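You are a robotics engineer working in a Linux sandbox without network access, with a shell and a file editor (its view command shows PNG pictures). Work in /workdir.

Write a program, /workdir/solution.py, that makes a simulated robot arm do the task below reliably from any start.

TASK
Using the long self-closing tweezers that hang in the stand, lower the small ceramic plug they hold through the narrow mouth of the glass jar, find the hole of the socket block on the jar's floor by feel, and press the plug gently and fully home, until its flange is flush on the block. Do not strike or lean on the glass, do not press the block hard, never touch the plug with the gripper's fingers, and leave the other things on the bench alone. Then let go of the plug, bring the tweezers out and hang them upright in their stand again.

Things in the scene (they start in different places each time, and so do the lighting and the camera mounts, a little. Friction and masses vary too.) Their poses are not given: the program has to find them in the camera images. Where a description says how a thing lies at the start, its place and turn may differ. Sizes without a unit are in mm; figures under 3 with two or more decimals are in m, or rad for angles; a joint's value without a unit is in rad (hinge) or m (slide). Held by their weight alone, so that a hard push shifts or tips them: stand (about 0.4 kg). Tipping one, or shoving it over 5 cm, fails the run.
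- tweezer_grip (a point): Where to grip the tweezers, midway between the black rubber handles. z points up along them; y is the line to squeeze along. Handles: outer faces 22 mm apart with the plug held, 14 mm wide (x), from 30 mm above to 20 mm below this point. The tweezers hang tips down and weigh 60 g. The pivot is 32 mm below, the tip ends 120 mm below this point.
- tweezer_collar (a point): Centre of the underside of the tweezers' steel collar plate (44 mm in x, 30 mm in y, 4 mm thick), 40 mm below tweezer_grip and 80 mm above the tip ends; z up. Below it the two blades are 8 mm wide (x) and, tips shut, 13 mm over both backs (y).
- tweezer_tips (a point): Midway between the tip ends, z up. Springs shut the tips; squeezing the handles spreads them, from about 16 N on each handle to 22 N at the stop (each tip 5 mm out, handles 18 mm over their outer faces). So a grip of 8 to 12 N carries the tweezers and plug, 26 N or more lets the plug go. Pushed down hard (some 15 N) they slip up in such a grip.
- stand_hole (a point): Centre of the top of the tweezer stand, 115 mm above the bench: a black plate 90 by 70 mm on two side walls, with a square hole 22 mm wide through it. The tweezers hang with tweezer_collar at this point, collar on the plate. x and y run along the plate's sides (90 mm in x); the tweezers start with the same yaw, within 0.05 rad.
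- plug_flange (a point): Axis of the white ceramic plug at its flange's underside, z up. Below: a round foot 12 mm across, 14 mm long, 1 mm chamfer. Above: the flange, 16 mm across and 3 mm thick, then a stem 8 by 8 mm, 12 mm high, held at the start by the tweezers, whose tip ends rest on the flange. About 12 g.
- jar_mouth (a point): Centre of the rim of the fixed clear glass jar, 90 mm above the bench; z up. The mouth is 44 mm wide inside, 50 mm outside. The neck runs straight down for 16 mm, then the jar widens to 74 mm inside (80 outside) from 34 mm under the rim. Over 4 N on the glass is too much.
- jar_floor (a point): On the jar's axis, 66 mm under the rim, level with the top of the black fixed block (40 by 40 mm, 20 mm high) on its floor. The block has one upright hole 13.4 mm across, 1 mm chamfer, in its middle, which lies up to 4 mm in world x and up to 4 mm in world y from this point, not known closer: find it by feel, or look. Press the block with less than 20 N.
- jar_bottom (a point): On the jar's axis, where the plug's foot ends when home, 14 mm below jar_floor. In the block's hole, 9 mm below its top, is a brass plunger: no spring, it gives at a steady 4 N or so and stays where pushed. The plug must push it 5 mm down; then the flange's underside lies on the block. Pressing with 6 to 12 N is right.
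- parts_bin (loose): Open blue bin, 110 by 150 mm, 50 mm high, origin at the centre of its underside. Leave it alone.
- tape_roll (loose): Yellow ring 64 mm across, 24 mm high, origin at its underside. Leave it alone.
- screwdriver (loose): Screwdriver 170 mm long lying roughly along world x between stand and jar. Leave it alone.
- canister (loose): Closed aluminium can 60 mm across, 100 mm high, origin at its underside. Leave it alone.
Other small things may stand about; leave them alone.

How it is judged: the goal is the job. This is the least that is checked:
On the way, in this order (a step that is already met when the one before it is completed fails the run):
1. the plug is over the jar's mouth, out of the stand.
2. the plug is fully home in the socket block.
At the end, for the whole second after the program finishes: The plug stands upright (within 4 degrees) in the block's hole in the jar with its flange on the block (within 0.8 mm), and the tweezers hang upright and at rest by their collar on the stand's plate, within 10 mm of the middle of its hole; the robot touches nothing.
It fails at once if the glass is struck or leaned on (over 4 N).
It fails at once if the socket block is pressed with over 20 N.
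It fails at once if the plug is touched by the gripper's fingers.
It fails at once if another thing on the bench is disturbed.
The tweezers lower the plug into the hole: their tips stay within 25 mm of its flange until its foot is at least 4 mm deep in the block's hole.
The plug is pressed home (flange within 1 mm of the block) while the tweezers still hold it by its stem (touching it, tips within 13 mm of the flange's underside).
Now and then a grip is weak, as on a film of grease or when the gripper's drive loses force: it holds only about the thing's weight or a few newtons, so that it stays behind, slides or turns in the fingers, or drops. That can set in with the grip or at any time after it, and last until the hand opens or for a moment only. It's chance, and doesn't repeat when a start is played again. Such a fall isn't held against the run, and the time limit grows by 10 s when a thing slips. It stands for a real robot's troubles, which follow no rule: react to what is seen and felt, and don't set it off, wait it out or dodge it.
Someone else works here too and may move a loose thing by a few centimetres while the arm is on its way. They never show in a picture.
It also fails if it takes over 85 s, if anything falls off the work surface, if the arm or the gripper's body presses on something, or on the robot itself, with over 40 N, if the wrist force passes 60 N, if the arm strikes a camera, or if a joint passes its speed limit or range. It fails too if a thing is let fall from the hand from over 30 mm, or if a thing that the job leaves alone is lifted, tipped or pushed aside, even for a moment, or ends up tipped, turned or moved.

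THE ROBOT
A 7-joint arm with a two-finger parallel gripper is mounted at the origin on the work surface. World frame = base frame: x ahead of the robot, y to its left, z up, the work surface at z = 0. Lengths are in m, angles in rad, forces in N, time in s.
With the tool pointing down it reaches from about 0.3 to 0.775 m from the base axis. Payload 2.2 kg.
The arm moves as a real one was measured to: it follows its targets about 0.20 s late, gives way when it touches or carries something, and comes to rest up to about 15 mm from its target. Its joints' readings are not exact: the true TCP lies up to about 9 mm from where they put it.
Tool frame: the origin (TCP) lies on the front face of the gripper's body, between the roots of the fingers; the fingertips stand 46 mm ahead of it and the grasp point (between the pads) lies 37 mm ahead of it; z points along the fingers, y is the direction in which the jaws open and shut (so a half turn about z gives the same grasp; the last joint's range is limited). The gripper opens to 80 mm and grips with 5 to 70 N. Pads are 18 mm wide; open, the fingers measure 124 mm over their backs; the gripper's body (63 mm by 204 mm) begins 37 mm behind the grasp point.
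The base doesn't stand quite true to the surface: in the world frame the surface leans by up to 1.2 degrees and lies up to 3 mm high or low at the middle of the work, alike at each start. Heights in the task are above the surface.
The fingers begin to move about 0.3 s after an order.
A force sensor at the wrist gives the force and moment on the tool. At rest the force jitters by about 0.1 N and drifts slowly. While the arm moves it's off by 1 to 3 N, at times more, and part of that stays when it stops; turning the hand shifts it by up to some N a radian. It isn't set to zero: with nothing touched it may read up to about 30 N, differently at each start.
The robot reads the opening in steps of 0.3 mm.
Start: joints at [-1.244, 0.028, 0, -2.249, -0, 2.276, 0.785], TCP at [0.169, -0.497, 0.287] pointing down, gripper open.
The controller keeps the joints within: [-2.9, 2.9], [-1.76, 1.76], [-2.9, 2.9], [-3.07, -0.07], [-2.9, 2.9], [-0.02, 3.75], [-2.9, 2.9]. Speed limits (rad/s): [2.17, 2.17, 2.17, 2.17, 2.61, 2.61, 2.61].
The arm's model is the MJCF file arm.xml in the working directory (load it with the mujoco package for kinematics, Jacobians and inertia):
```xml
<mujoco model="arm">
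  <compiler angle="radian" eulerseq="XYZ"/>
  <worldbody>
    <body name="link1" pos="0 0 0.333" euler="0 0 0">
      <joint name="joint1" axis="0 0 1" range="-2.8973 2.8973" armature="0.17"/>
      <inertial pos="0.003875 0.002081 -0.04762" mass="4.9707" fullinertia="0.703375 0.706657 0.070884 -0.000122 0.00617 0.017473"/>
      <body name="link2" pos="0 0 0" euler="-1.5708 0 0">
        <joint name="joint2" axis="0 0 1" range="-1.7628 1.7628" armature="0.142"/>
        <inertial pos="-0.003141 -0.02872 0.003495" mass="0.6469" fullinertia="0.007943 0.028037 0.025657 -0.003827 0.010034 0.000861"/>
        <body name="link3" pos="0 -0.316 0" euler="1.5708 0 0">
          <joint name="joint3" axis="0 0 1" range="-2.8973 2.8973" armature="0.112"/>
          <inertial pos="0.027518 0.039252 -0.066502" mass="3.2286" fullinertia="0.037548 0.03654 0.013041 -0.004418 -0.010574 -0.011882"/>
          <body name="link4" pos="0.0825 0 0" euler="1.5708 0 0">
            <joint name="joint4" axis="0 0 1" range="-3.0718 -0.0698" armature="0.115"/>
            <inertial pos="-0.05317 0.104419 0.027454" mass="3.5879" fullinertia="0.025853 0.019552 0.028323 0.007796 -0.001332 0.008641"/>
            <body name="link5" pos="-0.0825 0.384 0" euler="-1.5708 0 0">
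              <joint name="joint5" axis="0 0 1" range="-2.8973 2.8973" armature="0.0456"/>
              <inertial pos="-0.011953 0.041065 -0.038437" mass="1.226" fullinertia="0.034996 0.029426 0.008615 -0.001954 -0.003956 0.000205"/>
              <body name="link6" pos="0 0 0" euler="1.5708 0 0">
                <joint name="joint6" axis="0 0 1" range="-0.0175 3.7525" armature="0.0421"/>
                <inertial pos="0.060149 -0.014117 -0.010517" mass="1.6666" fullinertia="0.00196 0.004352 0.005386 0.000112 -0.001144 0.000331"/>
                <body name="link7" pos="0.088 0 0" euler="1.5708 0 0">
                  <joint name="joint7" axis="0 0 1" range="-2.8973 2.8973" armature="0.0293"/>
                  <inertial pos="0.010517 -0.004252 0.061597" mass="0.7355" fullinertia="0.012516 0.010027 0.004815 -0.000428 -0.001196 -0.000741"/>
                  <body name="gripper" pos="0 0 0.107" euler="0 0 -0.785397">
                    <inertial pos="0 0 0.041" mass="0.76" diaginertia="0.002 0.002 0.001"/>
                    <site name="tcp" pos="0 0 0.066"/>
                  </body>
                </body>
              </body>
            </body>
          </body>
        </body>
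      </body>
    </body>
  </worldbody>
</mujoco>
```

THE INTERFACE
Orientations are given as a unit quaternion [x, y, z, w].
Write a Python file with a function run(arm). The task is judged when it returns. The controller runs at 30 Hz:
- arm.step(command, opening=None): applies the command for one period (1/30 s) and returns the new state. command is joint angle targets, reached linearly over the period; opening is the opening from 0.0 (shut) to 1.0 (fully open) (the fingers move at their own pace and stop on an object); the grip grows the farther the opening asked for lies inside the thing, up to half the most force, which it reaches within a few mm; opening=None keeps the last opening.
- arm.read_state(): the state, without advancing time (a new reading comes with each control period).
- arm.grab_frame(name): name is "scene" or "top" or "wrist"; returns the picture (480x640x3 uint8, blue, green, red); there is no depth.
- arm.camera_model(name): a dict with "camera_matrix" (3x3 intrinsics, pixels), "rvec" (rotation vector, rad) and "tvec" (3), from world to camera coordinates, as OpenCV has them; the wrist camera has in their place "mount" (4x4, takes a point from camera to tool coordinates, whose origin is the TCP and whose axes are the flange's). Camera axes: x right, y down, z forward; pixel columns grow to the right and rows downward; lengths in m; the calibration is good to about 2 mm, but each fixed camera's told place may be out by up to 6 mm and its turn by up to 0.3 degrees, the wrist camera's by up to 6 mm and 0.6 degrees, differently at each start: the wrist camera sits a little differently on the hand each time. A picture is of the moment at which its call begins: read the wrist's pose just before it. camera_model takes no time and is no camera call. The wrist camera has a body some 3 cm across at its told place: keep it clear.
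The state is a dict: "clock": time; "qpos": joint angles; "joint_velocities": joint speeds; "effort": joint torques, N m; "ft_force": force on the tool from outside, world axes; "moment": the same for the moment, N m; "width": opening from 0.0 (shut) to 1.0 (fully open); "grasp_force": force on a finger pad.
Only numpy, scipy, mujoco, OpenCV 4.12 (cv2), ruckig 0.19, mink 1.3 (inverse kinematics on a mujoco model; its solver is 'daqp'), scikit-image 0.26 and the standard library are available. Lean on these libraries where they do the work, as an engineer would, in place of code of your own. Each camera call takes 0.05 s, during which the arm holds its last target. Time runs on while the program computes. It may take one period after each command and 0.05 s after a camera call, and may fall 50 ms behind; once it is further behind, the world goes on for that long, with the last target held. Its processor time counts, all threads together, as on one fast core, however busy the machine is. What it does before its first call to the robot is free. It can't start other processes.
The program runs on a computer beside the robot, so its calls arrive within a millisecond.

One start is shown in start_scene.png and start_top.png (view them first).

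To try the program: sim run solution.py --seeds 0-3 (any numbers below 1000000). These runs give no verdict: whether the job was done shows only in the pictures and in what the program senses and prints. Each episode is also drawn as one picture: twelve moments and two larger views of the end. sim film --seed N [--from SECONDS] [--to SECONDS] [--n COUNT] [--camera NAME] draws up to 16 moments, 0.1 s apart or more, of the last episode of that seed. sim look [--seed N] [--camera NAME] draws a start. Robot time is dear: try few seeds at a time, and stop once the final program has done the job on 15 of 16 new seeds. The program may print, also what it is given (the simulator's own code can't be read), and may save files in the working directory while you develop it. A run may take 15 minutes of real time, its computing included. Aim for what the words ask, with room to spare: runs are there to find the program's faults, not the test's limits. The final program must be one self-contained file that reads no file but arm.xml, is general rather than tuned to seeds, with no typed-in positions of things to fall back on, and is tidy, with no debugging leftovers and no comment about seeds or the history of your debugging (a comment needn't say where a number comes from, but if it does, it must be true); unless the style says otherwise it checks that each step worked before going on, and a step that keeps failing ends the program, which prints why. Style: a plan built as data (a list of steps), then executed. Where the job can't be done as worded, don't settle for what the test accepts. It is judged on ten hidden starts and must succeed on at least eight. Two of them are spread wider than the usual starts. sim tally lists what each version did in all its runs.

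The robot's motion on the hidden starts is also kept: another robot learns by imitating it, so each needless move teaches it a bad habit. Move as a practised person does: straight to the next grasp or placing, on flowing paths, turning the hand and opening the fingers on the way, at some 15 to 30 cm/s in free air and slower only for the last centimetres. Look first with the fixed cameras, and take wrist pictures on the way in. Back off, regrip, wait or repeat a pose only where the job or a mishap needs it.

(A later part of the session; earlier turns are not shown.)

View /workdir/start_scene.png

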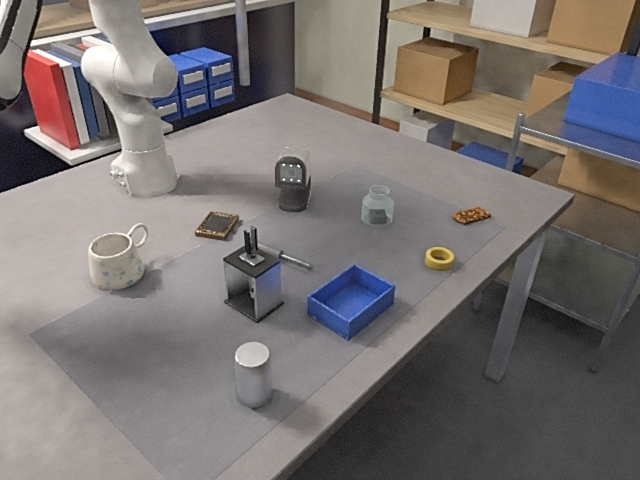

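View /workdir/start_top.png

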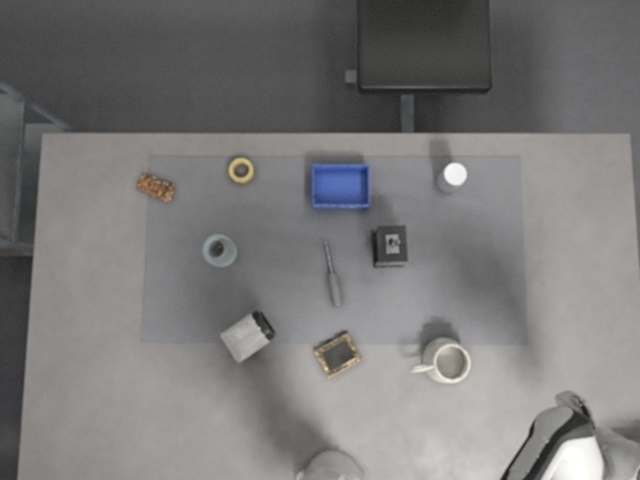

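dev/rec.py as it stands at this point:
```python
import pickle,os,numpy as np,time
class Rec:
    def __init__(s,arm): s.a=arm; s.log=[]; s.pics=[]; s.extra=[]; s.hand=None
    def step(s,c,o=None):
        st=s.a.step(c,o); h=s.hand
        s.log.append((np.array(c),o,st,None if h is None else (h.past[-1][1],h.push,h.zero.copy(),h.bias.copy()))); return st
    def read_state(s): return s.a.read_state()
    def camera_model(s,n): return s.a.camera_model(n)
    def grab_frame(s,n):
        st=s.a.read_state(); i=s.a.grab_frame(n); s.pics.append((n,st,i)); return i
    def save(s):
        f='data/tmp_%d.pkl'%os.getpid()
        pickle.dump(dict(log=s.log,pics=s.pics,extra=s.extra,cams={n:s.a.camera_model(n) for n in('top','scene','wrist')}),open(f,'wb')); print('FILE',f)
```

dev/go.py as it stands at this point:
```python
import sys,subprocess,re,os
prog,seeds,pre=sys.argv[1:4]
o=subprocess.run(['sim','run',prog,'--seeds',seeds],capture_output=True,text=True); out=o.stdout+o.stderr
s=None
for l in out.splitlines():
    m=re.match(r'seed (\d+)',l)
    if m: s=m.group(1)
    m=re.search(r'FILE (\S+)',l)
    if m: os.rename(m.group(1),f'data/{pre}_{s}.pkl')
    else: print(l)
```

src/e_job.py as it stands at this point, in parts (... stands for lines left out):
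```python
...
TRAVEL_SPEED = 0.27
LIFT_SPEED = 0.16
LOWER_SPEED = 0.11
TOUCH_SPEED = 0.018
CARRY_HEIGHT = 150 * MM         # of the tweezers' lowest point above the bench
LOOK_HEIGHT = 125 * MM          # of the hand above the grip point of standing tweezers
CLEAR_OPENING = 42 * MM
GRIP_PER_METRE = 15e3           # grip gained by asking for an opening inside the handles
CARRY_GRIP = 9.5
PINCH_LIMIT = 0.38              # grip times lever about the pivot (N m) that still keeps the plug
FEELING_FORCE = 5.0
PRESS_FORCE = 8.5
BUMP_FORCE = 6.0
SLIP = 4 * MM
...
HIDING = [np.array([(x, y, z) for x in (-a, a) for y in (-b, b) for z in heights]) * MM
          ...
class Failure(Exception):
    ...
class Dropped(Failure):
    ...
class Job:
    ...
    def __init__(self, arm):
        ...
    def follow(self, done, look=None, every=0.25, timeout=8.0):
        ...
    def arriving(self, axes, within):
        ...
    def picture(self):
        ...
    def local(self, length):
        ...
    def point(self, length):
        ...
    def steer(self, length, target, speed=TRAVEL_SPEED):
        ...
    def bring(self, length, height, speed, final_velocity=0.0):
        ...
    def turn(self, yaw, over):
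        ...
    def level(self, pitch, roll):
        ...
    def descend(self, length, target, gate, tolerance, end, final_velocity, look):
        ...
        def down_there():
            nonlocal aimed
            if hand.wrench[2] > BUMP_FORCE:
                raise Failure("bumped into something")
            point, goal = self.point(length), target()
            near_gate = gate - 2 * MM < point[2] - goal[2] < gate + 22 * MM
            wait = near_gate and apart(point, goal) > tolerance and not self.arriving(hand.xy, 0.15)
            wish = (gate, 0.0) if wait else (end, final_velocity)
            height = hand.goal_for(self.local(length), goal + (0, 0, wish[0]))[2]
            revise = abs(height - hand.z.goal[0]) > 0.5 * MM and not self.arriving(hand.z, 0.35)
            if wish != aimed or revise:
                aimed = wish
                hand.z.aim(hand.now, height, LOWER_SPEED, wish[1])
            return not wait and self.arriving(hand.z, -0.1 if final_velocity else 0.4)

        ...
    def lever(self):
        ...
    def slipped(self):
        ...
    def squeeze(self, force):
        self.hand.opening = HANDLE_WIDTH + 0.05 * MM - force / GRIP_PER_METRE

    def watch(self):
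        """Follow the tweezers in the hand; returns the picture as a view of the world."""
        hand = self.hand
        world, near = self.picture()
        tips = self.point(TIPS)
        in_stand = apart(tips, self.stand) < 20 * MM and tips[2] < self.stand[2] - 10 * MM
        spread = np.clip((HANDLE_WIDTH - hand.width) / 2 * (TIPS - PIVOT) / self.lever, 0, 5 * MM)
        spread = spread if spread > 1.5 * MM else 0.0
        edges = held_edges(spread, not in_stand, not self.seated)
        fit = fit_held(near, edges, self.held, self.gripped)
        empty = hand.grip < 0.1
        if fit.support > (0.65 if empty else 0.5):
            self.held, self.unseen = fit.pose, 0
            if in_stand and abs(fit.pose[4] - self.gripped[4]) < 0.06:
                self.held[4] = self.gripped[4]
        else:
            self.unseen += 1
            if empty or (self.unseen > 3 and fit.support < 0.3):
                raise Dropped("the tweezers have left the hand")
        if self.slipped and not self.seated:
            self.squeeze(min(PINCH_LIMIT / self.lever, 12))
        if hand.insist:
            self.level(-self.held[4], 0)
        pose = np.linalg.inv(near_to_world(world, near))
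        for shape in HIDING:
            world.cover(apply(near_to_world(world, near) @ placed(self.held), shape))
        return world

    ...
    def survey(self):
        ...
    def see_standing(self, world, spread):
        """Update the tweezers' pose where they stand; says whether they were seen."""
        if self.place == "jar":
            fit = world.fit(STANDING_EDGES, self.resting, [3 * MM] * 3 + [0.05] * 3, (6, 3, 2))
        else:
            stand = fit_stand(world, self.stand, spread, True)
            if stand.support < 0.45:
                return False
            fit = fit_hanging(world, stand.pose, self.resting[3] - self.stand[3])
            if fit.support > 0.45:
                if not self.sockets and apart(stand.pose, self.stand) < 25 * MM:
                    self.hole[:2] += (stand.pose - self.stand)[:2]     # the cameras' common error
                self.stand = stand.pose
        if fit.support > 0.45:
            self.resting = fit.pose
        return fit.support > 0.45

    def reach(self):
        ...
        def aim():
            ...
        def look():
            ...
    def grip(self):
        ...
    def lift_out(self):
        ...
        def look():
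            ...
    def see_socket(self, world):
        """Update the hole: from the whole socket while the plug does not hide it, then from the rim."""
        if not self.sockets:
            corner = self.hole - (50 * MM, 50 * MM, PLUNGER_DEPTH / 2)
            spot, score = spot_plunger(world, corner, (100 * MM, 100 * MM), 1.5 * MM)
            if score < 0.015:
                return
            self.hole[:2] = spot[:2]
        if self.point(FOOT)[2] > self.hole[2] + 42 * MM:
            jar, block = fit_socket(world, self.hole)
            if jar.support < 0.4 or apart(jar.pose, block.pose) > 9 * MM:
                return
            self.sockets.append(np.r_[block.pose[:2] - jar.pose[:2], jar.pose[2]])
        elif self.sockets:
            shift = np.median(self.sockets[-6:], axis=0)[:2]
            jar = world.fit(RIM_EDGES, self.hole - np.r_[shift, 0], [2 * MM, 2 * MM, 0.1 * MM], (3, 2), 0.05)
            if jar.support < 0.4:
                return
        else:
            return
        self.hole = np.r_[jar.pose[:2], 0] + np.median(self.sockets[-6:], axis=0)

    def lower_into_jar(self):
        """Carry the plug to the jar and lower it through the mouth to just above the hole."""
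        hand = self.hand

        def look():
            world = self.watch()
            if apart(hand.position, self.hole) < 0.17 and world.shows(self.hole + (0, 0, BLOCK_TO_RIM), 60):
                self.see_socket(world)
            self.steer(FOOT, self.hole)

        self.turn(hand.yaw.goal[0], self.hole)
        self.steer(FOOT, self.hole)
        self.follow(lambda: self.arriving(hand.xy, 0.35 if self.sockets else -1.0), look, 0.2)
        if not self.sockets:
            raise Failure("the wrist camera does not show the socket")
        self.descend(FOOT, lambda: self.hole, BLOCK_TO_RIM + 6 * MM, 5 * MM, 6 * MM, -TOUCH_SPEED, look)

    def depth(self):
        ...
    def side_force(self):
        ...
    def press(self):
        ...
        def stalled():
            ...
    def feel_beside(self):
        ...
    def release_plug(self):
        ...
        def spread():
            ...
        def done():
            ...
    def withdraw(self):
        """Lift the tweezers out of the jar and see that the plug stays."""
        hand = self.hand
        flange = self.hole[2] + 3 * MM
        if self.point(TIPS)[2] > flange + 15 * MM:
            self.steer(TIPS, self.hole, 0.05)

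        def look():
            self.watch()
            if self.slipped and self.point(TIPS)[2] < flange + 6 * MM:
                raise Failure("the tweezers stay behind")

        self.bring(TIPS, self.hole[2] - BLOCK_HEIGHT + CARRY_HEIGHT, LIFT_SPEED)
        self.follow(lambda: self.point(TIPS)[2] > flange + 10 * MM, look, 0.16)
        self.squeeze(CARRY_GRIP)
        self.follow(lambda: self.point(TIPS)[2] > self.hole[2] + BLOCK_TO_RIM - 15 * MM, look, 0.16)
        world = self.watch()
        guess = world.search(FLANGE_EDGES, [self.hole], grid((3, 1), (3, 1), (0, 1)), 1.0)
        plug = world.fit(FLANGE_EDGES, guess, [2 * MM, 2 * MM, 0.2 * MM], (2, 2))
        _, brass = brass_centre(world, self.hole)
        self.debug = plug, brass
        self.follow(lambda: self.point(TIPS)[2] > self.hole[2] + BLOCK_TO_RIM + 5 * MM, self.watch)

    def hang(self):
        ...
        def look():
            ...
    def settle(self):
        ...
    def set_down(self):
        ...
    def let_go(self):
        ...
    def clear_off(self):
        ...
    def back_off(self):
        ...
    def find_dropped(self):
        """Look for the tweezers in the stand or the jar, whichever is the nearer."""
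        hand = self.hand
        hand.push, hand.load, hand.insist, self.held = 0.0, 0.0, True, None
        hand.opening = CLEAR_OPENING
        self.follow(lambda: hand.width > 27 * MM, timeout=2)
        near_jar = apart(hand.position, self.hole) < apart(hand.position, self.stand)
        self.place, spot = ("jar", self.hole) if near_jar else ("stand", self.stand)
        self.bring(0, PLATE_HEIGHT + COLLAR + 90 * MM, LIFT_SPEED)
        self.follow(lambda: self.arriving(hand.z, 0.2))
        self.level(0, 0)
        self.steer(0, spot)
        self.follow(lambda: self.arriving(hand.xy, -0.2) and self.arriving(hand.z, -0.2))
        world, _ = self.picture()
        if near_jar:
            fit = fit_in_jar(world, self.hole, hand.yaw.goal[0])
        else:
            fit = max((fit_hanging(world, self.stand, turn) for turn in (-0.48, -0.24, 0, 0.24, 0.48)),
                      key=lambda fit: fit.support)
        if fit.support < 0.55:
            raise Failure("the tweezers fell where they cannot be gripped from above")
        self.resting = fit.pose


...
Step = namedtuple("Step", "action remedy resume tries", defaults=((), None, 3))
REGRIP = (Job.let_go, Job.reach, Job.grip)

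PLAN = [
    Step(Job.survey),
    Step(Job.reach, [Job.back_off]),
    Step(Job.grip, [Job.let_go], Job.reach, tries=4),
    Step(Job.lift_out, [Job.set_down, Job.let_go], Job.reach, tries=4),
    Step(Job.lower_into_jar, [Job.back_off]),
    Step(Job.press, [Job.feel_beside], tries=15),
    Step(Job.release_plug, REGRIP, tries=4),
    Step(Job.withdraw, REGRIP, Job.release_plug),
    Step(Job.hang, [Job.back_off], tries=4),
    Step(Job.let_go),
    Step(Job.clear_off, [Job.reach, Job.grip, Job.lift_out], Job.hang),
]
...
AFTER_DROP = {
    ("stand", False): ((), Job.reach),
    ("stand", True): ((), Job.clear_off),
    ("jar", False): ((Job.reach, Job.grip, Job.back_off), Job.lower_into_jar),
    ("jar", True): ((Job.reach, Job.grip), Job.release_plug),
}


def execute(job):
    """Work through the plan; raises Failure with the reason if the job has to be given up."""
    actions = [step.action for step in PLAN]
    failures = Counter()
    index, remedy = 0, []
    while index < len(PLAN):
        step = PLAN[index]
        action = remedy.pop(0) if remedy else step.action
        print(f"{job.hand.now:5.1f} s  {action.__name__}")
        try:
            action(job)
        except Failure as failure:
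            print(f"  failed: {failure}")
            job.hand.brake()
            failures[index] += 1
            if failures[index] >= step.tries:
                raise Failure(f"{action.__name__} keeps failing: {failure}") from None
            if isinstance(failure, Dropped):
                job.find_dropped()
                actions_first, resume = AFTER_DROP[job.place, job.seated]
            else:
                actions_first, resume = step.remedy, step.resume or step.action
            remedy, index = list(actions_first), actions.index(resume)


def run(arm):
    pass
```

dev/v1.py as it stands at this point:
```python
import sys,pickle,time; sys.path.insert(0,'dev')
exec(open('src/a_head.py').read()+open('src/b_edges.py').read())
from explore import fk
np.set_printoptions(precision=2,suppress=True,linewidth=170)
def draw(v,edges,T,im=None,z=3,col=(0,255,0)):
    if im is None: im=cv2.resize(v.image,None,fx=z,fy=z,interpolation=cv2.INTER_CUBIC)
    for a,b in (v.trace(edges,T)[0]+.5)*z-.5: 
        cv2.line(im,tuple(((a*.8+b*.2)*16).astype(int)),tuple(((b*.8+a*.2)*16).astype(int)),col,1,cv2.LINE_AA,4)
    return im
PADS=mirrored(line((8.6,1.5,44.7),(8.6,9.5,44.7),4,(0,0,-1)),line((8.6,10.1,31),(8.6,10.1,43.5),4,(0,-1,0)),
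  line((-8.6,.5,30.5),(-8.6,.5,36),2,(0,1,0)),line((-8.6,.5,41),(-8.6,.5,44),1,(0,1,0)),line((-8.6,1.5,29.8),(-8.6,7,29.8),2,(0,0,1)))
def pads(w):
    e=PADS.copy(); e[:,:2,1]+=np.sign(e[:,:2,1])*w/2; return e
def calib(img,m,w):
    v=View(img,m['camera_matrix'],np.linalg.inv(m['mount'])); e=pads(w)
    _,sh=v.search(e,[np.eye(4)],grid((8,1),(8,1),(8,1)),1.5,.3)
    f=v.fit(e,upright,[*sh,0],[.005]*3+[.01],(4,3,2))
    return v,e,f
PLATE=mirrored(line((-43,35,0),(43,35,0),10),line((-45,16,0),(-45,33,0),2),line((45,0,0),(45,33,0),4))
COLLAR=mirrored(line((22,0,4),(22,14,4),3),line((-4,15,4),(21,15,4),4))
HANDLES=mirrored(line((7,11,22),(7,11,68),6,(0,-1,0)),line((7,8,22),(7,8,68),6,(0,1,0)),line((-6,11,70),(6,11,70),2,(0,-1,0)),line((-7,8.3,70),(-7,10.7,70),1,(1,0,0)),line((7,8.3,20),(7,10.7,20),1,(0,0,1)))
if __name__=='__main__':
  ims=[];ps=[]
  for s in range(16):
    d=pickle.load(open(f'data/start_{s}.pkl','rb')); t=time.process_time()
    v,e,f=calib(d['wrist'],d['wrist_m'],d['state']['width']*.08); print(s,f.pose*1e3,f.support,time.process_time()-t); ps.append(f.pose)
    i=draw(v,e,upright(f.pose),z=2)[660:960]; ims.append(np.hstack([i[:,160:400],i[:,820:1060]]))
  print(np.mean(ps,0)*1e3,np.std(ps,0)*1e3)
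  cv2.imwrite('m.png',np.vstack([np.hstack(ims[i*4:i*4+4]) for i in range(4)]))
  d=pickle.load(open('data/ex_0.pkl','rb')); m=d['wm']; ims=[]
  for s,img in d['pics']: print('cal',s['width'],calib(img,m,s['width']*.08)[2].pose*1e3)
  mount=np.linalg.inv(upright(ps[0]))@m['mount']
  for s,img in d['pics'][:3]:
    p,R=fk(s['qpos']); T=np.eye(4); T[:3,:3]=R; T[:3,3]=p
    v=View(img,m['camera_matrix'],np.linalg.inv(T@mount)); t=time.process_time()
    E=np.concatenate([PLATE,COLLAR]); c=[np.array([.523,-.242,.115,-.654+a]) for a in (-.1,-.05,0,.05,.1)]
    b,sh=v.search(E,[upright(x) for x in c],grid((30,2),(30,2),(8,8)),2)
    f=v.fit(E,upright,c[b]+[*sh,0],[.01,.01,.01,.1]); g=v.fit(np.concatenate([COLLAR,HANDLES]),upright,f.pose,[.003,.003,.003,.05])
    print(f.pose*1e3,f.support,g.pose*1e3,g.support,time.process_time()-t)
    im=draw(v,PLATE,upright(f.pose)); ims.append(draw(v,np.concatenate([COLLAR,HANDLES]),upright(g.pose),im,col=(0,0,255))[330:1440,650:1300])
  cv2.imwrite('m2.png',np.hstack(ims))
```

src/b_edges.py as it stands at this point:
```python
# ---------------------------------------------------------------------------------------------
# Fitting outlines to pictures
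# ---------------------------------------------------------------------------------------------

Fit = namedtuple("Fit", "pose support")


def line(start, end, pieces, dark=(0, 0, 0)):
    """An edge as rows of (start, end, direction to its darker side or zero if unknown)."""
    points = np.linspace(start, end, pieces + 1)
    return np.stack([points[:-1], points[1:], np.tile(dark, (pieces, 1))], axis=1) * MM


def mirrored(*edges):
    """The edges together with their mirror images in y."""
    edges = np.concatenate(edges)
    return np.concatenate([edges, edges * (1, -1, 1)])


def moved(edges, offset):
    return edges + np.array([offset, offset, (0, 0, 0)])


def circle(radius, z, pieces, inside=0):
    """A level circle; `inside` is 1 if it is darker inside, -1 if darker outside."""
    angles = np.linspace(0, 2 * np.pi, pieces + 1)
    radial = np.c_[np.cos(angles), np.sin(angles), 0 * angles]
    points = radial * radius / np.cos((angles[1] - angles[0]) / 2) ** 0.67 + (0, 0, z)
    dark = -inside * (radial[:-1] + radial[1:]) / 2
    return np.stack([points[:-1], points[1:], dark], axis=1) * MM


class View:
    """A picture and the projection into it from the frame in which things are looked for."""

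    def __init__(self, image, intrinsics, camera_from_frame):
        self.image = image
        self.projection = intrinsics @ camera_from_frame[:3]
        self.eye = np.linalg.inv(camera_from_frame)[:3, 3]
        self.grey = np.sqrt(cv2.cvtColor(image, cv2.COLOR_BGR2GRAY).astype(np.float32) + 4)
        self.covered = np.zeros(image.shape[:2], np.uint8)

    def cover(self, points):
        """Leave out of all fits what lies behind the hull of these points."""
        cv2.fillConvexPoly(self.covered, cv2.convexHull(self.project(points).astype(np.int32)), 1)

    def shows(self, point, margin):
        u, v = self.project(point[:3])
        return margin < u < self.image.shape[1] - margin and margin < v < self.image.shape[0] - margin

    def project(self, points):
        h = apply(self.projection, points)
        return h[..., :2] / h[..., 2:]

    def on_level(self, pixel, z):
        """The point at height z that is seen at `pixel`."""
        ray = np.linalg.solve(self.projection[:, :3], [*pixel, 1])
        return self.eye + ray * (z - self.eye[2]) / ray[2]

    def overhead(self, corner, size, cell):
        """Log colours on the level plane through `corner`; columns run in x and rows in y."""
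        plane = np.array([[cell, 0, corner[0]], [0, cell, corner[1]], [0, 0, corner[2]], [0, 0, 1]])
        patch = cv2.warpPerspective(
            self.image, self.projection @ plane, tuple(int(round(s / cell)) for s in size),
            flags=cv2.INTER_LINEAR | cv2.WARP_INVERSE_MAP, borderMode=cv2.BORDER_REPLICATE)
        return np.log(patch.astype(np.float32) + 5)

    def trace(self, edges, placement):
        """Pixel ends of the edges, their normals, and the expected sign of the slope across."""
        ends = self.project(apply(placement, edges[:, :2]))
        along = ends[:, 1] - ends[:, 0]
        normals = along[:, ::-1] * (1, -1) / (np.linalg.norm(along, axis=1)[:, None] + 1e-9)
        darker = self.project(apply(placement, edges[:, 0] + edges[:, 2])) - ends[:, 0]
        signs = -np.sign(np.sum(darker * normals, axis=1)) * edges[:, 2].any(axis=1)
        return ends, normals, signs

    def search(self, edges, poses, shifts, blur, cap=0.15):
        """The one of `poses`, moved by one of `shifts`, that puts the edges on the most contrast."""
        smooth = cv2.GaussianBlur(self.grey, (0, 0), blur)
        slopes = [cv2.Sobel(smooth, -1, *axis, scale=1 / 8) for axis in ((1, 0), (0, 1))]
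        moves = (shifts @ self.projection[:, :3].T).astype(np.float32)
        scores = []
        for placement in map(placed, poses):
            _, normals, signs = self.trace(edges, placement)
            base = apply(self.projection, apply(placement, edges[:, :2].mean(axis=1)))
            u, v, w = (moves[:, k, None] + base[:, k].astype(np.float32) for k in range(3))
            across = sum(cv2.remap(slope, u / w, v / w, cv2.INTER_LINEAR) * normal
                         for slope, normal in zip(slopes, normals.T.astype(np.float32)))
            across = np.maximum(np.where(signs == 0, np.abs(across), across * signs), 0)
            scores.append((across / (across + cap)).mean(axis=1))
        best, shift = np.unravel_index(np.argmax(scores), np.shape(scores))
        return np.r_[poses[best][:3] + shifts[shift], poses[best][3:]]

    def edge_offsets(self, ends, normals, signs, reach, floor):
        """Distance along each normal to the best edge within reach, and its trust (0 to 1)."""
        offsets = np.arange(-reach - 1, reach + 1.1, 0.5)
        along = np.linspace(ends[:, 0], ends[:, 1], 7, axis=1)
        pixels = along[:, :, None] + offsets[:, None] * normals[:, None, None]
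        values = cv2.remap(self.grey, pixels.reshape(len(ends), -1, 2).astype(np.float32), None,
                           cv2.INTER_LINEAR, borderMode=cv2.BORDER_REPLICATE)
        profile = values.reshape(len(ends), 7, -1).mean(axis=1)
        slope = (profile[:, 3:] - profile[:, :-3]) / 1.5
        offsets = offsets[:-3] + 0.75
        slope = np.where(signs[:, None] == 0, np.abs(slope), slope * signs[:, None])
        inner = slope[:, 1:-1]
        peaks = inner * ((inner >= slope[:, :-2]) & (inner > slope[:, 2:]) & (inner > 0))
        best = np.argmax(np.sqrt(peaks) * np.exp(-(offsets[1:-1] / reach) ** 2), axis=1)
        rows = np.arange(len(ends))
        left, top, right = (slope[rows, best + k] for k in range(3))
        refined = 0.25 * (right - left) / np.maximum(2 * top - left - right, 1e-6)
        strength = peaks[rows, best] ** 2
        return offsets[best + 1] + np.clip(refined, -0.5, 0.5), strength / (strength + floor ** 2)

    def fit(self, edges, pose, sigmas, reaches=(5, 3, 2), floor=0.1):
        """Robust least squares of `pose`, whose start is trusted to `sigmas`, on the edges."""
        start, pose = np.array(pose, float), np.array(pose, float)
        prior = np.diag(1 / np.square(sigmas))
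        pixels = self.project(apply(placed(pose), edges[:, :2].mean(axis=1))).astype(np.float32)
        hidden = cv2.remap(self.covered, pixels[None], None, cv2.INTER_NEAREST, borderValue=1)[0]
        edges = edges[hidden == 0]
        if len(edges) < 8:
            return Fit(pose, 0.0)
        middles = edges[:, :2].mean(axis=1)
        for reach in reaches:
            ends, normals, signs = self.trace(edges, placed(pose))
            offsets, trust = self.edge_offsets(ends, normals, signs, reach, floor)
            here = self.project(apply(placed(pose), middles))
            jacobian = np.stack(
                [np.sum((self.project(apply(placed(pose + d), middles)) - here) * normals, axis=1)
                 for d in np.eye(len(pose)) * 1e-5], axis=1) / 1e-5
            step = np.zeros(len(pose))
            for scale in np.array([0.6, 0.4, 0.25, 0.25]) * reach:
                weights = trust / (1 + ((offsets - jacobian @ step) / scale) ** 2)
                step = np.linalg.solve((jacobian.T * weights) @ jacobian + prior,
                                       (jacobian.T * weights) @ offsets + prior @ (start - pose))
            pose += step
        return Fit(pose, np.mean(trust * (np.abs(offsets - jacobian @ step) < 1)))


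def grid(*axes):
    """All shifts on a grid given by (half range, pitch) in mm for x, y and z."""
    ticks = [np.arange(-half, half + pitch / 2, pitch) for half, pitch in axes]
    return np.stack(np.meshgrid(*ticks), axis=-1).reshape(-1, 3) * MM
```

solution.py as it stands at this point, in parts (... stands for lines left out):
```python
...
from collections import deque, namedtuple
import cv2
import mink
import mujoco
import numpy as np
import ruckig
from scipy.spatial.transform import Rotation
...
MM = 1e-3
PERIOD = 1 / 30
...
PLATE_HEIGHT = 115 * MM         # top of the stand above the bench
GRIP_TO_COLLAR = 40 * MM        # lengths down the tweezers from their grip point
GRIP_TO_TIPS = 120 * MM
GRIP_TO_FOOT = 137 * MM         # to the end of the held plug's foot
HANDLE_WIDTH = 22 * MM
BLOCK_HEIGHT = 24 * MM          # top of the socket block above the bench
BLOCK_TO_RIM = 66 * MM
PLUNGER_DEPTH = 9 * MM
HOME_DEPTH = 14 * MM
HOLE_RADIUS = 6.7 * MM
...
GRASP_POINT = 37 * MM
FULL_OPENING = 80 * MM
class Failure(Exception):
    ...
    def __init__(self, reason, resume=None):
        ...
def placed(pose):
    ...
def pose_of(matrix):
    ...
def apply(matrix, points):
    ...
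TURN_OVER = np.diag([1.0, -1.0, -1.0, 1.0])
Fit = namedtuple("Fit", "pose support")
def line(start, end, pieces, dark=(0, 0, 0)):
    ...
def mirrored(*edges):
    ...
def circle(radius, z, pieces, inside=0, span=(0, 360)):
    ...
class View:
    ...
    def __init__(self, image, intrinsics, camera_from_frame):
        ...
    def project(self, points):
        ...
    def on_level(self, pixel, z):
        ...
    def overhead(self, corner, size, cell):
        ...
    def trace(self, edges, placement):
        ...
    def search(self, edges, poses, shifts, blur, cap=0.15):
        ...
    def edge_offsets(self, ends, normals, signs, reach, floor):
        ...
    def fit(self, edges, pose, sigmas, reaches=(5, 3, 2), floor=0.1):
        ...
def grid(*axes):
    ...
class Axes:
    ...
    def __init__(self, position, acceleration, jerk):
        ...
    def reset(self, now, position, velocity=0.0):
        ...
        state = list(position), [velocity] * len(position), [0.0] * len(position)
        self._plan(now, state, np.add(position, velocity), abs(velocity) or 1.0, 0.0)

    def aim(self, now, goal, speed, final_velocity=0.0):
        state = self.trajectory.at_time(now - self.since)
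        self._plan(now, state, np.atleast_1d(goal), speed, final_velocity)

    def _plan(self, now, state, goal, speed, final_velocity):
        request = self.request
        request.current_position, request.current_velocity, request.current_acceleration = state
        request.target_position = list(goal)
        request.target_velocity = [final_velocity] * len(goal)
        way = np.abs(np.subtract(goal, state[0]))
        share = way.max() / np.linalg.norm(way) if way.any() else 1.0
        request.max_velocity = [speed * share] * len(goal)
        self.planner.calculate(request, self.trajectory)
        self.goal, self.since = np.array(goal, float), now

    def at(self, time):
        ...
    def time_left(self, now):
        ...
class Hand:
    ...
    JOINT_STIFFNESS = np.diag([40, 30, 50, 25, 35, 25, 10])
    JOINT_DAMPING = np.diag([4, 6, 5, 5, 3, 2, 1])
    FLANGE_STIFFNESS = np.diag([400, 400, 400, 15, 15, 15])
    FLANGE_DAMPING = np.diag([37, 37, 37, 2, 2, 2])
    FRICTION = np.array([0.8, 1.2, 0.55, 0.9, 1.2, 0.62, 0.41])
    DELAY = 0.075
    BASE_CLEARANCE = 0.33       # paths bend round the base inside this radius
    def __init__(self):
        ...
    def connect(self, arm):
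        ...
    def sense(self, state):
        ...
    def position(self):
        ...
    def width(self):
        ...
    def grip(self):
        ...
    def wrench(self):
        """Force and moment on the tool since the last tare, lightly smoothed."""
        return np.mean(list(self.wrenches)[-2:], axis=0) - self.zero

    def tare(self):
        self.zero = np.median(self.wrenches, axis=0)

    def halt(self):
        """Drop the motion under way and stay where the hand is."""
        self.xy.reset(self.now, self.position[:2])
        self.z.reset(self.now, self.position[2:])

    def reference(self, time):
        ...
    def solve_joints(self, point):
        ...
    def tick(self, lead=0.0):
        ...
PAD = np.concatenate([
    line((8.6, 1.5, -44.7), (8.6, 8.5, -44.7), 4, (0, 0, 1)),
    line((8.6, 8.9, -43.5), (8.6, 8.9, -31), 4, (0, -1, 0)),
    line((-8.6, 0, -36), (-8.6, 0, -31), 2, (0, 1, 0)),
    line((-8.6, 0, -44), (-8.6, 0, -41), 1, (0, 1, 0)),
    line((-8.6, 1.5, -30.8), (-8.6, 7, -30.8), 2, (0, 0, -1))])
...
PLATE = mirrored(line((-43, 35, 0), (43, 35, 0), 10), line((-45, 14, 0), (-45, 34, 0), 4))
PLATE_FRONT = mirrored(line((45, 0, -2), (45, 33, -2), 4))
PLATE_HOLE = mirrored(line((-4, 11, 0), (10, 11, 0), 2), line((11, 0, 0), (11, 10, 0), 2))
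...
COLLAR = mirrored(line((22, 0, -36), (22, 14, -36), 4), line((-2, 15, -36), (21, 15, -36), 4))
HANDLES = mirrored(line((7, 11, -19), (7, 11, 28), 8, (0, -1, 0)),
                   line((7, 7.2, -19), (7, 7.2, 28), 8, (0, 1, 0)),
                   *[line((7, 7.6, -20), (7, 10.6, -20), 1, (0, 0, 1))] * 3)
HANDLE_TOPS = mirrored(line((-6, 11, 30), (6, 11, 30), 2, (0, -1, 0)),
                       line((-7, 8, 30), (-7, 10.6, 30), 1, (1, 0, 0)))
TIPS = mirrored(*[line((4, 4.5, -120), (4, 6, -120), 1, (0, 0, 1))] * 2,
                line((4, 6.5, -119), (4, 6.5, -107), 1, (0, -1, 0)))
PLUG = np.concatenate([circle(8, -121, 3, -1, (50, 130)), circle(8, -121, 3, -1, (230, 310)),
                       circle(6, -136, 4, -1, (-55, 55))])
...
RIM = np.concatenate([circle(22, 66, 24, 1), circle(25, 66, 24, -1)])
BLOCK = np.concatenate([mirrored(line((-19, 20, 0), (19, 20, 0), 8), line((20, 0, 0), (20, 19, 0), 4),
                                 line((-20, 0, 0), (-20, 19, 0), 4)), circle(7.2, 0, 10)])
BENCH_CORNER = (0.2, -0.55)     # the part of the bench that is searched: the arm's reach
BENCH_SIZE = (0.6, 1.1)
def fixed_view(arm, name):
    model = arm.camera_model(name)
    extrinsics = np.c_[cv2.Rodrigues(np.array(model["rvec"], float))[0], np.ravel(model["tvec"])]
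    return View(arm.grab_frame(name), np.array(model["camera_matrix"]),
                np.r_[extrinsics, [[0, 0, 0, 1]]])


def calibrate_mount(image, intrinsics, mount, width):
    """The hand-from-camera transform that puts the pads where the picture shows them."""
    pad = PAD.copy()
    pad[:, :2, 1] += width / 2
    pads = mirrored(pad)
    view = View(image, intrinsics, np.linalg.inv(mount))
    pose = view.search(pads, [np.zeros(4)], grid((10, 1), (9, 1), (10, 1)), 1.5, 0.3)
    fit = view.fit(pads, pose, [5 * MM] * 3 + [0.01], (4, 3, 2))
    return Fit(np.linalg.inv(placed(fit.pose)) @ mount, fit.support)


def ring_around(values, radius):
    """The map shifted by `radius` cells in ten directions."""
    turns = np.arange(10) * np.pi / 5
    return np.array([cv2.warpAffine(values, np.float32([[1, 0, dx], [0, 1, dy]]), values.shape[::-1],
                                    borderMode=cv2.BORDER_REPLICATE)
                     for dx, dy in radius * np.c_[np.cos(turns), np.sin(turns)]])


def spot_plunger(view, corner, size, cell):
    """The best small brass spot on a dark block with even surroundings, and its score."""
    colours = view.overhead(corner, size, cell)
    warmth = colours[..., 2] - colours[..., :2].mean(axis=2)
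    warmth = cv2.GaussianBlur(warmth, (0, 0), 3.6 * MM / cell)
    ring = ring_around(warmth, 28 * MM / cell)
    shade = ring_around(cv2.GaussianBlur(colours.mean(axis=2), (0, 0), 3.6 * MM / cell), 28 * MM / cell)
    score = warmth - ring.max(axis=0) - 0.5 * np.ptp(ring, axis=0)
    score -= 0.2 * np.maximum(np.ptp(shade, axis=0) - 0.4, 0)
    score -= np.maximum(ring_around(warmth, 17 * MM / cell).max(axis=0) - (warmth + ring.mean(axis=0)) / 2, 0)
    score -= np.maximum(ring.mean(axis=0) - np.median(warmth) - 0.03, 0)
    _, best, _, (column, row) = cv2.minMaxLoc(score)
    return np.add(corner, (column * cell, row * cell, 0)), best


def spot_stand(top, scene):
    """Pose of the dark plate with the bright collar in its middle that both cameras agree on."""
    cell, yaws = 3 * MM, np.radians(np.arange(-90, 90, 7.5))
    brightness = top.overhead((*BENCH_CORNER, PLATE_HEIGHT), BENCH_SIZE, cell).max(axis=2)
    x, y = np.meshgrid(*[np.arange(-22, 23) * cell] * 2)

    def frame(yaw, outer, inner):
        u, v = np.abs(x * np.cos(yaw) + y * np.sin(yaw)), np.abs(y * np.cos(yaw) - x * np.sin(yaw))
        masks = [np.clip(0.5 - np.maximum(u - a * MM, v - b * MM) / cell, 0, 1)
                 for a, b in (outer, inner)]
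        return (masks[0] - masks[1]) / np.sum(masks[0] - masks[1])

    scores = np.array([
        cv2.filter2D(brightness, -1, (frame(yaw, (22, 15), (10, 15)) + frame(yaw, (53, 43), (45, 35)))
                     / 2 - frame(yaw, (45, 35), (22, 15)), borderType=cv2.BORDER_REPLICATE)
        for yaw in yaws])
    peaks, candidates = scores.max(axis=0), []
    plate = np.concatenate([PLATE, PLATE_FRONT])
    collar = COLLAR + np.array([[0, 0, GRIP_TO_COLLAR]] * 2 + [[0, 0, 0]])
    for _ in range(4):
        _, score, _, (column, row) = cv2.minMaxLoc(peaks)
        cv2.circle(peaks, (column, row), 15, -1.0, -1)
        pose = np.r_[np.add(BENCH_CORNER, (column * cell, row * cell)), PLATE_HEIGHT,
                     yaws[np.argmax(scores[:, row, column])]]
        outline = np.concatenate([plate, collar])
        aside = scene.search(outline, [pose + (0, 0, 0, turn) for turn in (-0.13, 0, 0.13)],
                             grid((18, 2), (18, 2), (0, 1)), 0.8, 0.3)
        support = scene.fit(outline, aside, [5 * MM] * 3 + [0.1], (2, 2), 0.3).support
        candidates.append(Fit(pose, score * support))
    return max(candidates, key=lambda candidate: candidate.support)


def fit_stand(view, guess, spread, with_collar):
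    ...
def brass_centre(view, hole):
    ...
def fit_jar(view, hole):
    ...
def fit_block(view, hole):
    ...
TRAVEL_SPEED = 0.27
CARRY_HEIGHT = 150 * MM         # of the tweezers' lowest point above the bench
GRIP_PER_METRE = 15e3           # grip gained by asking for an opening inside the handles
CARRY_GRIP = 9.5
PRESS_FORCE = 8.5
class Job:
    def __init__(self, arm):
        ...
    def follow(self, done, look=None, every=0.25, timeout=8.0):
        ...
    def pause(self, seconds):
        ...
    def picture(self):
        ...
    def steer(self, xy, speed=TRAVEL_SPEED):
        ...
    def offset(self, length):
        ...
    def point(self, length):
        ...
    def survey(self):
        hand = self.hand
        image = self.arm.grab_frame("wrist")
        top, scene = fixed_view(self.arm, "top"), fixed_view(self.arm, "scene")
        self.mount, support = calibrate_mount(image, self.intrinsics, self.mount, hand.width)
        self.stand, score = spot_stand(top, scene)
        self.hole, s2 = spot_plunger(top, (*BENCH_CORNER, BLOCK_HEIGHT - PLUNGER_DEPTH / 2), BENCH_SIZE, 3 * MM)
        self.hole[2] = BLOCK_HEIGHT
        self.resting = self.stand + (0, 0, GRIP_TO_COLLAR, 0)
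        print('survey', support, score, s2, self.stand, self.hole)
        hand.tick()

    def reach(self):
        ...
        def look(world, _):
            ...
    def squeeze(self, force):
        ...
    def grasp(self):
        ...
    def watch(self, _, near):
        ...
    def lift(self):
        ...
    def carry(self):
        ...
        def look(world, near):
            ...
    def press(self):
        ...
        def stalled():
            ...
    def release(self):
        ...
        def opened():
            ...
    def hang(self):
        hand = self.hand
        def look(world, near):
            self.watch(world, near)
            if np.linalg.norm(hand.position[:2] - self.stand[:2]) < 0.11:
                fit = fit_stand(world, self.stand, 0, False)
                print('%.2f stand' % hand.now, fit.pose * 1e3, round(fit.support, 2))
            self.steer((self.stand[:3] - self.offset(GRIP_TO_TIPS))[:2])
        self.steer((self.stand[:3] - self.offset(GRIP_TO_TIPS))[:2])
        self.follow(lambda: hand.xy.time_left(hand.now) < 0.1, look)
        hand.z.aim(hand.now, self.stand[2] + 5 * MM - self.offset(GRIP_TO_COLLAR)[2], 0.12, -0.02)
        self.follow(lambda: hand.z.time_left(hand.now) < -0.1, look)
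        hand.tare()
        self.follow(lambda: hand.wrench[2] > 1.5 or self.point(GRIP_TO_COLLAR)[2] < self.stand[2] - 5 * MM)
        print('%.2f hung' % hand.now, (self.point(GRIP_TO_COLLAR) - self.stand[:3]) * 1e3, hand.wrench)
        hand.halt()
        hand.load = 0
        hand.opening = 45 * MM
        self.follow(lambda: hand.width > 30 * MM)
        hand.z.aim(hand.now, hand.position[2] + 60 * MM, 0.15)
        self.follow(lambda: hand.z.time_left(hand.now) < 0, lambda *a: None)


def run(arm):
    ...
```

```bash
cd /workdir; python - <<'E'
s=open('src/e_job.py').read()
s=s.replace('''        pose = np.linalg.inv(near_to_world(world, near))
        for shape in HIDING:
            world.cover(apply(near_to_world(world, near) @ placed(self.held), shape))
''','''        for shape in HIDING:
            world.cover(near.project(apply(placed(self.held), shape)))
''')
s=s.replace("HANDLE_WIDTH + 0.05 * MM","HANDLE_WIDTH + 0.1 * MM")
s=s.replace('''                raise Failure("bumped''','''                hand.halt()
                raise Failure("bumped''')
s=s.replace("        if self.point(TIPS)[2] > flange + 15 * MM:\n","        if apart(self.point(TIPS), self.hole) > 4 * MM:\n")
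a=s.index("def execute")
s=s[:a]+'''def execute(job):
    """Work through the plan; raises Failure with the reason if the job has to be given up."""
    order = [step.action for step in PLAN]
    failures = Counter()
    index, remedy = 0, ()
    while index < len(PLAN):
        step = PLAN[index]
        try:
            for action in (*remedy, step.action):
                print(f"{job.hand.now:5.1f} s  {action.__name__}")
                action(job)
            index, remedy = index + 1, ()
        except Failure as failure:
            print(f"  failed: {failure}")
            job.hand.brake()
            failures[index] += 1
            if failures[index] >= step.tries:
                raise Failure(f"{step.action.__name__} keeps failing: {failure}") from None
            remedy, resume = step.remedy, step.resume or step.action
            if isinstance(failure, Dropped):
                job.find_dropped()
                remedy, resume = AFTER_DROP[job.place, job.seated]
            index = order.index(resume)


def run(arm):
    job = Job(arm)
    try:
        execute(job)
        print("Done: the plug is home and the tweezers hang in their stand.")
    except Failure as failure:
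        print(f"Stopped: {failure}.")
        job.hand.brake()
'''
open('src/e_job.py','w').write(s)
s=open('src/b_edges.py').read()
s=s.replace('''    def cover(self, points):
        """Leave out of all fits what lies behind the hull of these points."""
        cv2.fillConvexPoly(self.covered, cv2.convexHull(self.project(points).astype(np.int32)), 1)''','''    def cover(self, pixels):
        """Leave out of all fits what lies within the hull of these pixels."""
        cv2.fillConvexPoly(self.covered, cv2.convexHull(pixels.astype(np.int32)), 1)''')
open('src/b_edges.py','w').write(s)
s=open('src/c_motion.py').read()
s=s.replace('''    def _plan(''','''    def brake(self, now):
        position, velocity, _ = map(np.array, self.trajectory.at_time(now - self.since))
        acceleration, jerk = self.request.max_acceleration[0], self.request.max_jerk[0]
        speed = np.linalg.norm(velocity)
        self.aim(now, position + velocity * (speed / acceleration + acceleration / jerk) / 2, speed + 0.02)

    def _plan(''')
s=s.replace('''    def halt(self):''','''    def brake(self):
        """Come to a smooth stop."""
        self.xy.brake(self.now)
        self.z.brake(self.now)

    def halt(self):''')
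open('src/c_motion.py','w').write(s)
E
cat > dev/build.sh <<'E'
cd /workdir; cat src/[a-z]_*.py > solution.py
E
cat > dev/dbg.py <<'F'
import sys; sys.path.insert(0,'dev'); sys.path.insert(0,'.')
import numpy as np, traceback,json,os; np.set_printoptions(precision=1,suppress=True,linewidth=170)
import solution as S; from rec import Rec
def run(arm):
    arm=Rec(arm); J=[]
    init=S.Job.__init__
    def i2(s,a): init(s,a); arm.hand=s.hand; J.append(s); arm.job=s
    S.Job.__init__=i2
    for n in ('fit_held','fit_stand','fit_hanging','fit_socket','fit_in_jar','calibrate_mount','spot_plunger','spot_stand'):
        def w(*a,_f=getattr(S,n),_n=n):
            r=_f(*a); import copy; arm.extra.append((arm.hand.now,_n,copy.deepcopy(tuple(map(tuple,r)) if _n=='fit_socket' else tuple(r)),arm.hand.grip)); return r
        setattr(S,n,w)
    def wrap(f):
        def g(j):
            try: f(j)
            finally:
                n=f.__name__; h=j.hand
                if n=='grip' and j.held is not None: print('      held',j.held*1e3,'off',(j.resting[:4]-j.stand)*1e3,'stand',j.stand*1e3)
                if n=='lift_out': print('      held',j.held*1e3, round(h.grip,1))
                if n=='lower_into_jar': print('      held',j.held*1e3,'hole',j.hole*1e3,len(j.sockets),np.std(j.sockets[-6:],0)*1e3)
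                if n=='press': print('      foot-hole (hand)',(j.point(S.FOOT)-j.hole)@h.pose[:3,:3]*1e3,'touch %.1f'%(j.first_touch*1e3),'side',j.side_force())
                if n=='withdraw' and hasattr(j,'debug'): print('      plug',j.debug)
                if n=='hang': print('      collar-stand',(j.point(S.COLLAR)-j.stand[:3])*1e3,j.held*1e3)
        g.__name__=f.__name__; return g
    W={}; m=lambda f:None if f is None else W.setdefault(f,wrap(f))
    S.PLAN[:]=[S.Step(m(s.action),[m(f) for f in s.remedy],m(s.resume),s.tries) for s in S.PLAN]
    for k,(r,f) in list(S.AFTER_DROP.items()): S.AFTER_DROP[k]=([m(x) for x in r],m(f))
    if os.path.exists('dev/inject.py'): exec(open('dev/inject.py').read(),dict(arm=arm,S=S,np=np))
    try: S.run(arm)
    except Exception: traceback.print_exc(file=sys.stdout)
    finally:
        sup=[e[2][1] for e in arm.extra if e[1]=='fit_held']
        if sup: print('      held support min/median',round(min(sup),2),round(np.median(sup),2))
        arm.save()
F
sh dev/build.sh; python dev/go.py dev/dbg.py 3-4 r
```

```text
seed 3: stopped at 28.32 s: the program stopped with an error, or used up its computing time (28.32 s, 0.07 s of it while the program computed)
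  peaks (forces smoothed over 0.04 s; joint_speed as a share of its limit): {'wrist_N': 10.72, 'joint_speed': 0.4}
  printed:
    Traceback (most recent call last):
      File "/workdir/dev/dbg.py", line 34, in run
        arm.save()
        ~~~~~~~~^^
      File "/workdir/dev/rec.py", line 13, in save
        pickle.dump(dict(log=s.log,pics=s.pics,extra=s.extra,cams={n:s.a.camera_model(n) for n in('top','scene','wrist')}),open(f,'wb')); print('FILE',f)
        ~~~~~~~~~~~^^^^^^^^^^^^^^^^^^^^^^^^^^^^^^^^^^^^^^^^^^^^^^^^^^^^^^^^^^^^^^^^^^^^^^^^^^^^^^^^^^^^^^^^^^^^^^^^^^^^^^^^^^^^^^^^^^^^^
    OSError: [Errno 27] File too large
      0.0 s  survey
      0.2 s  reach
      4.3 s  grip
          held [ -0.8   0.  -36.8   0.   -6.8   0. ] off [-1.5 -1.9 40.2 -4.5] stand [422.1 295.1 119.5 413.4]
      4.9 s  lift_out
          held [ -2.4   0.1 -38.5   0.1 -23.5  10.4] 9.6
      5.8 s  lower_into_jar
          held [ -1.1   0.1 -35.7   0.5 -76.3  10. ] hole [ 528.4 -191.    18.8] 9 [0.1 0.1 0.6]
      9.6 s  press
          foot-hole (hand) [-8.9  0.4  1.4] touch -2.3 side [-0.4 -0.6]
      failed: the plug stopped -2.1 mm deep
     11.3 s  feel_beside
     12.2 s  press
          foot-hole (hand) [ 5.4 -1.9 -0.4] touch -2.3 side [-0.6 -0.1]
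      failed: the plug stopped 0.4 mm deep
     14.2 s  feel_beside
     14.9 s  press
          foot-hole (hand) [-7.4 -0.5  0.8] touch -2.3 side [-0.8  0. ]
      failed: the plug stopped -1.6 mm deep
     16.9 s  feel_beside
     17.8 s  press
          foot-hole (hand) [-0.3 -1.3  0.9] touch -2.3 side [-0.7 -0.5]
      failed: the plug stopped -0.9 mm deep
     19.8 s  feel_beside
     20.5 s  press
      home: 12.4 mm deep, 14.8 mm after first touch, 11.9 N
          foot-hole (hand) [  0.    1.7 -12.4] touch -2.3 side [-1.1  0.5]
     22.4 s  release_plug
     22.7 s  withdraw
          plug (Fit(pose=array([ 0.5, -0.2,  0. ]), support=np.float64(0.9958340674590356)), np.float32(5.6307373))
     23.4 s  hang
          collar-stand [ 0.  -1.1  2.1] [ -0.9  -0.1 -35.4   1.  -74.9   1.5]
     27.2 s  let_go
     27.6 s  clear_off
      hanging 2.7 mm from the middle, leaning 0.1 degrees
    Done: the plug is home and the tweezers hang in their stand.
          held support min/median 0.52 0.79
seed 4: ran (16.4 s, 0.18 s of it while the program computed)
  peaks (forces smoothed over 0.04 s; joint_speed as a share of its limit): {'wrist_N': 9.05, 'joint_speed': 0.26}
  printed:
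      0.0 s  survey
      0.3 s  reach
      2.9 s  grip
          held [ -0.6   0.  -37.3   0.    0.4   0. ] off [-0.6  0.6 40.  -1.2] stand [ 530.2 -189.9  111.5 -163.1]
      3.6 s  lift_out
          held [ -0.8   0.2 -36.8  -0.6  -4.9   4.2] 9.5
      4.4 s  lower_into_jar
          held [ -0.8   0.1 -37.1   0.6  -6.3   3.7] hole [486.  200.9  23.5] 8 [0.1 0.2 0.5]
      7.6 s  press
      home: 10.9 mm deep, 5.2 mm after first touch, 9.6 N
          foot-hole (hand) [  0.2   0.1 -10.9] touch 5.6 side [-0.7 -0.6]
      9.1 s  release_plug
      9.5 s  withdraw
          plug (Fit(pose=array([0.5, 0.2, 0. ]), support=0.0), np.float32(1.9223456))
     10.2 s  hang
          collar-stand [ 0.3 -0.1 -4.2] [ -0.6  -0.  -36.9  -1.6   0.4  -2. ]
     13.8 s  let_go
     14.2 s  clear_off
      hanging 4.3 mm from the middle, leaning 0.3 degrees
    Done: the plug is home and the tweezers hang in their stand.
          held support min/median 0.64 0.85
seed 3 drawn, picture: /workdir/pics/film_25_3.png
seed 4 drawn, picture: /workdir/pics/film_25_4.png
2 run
```

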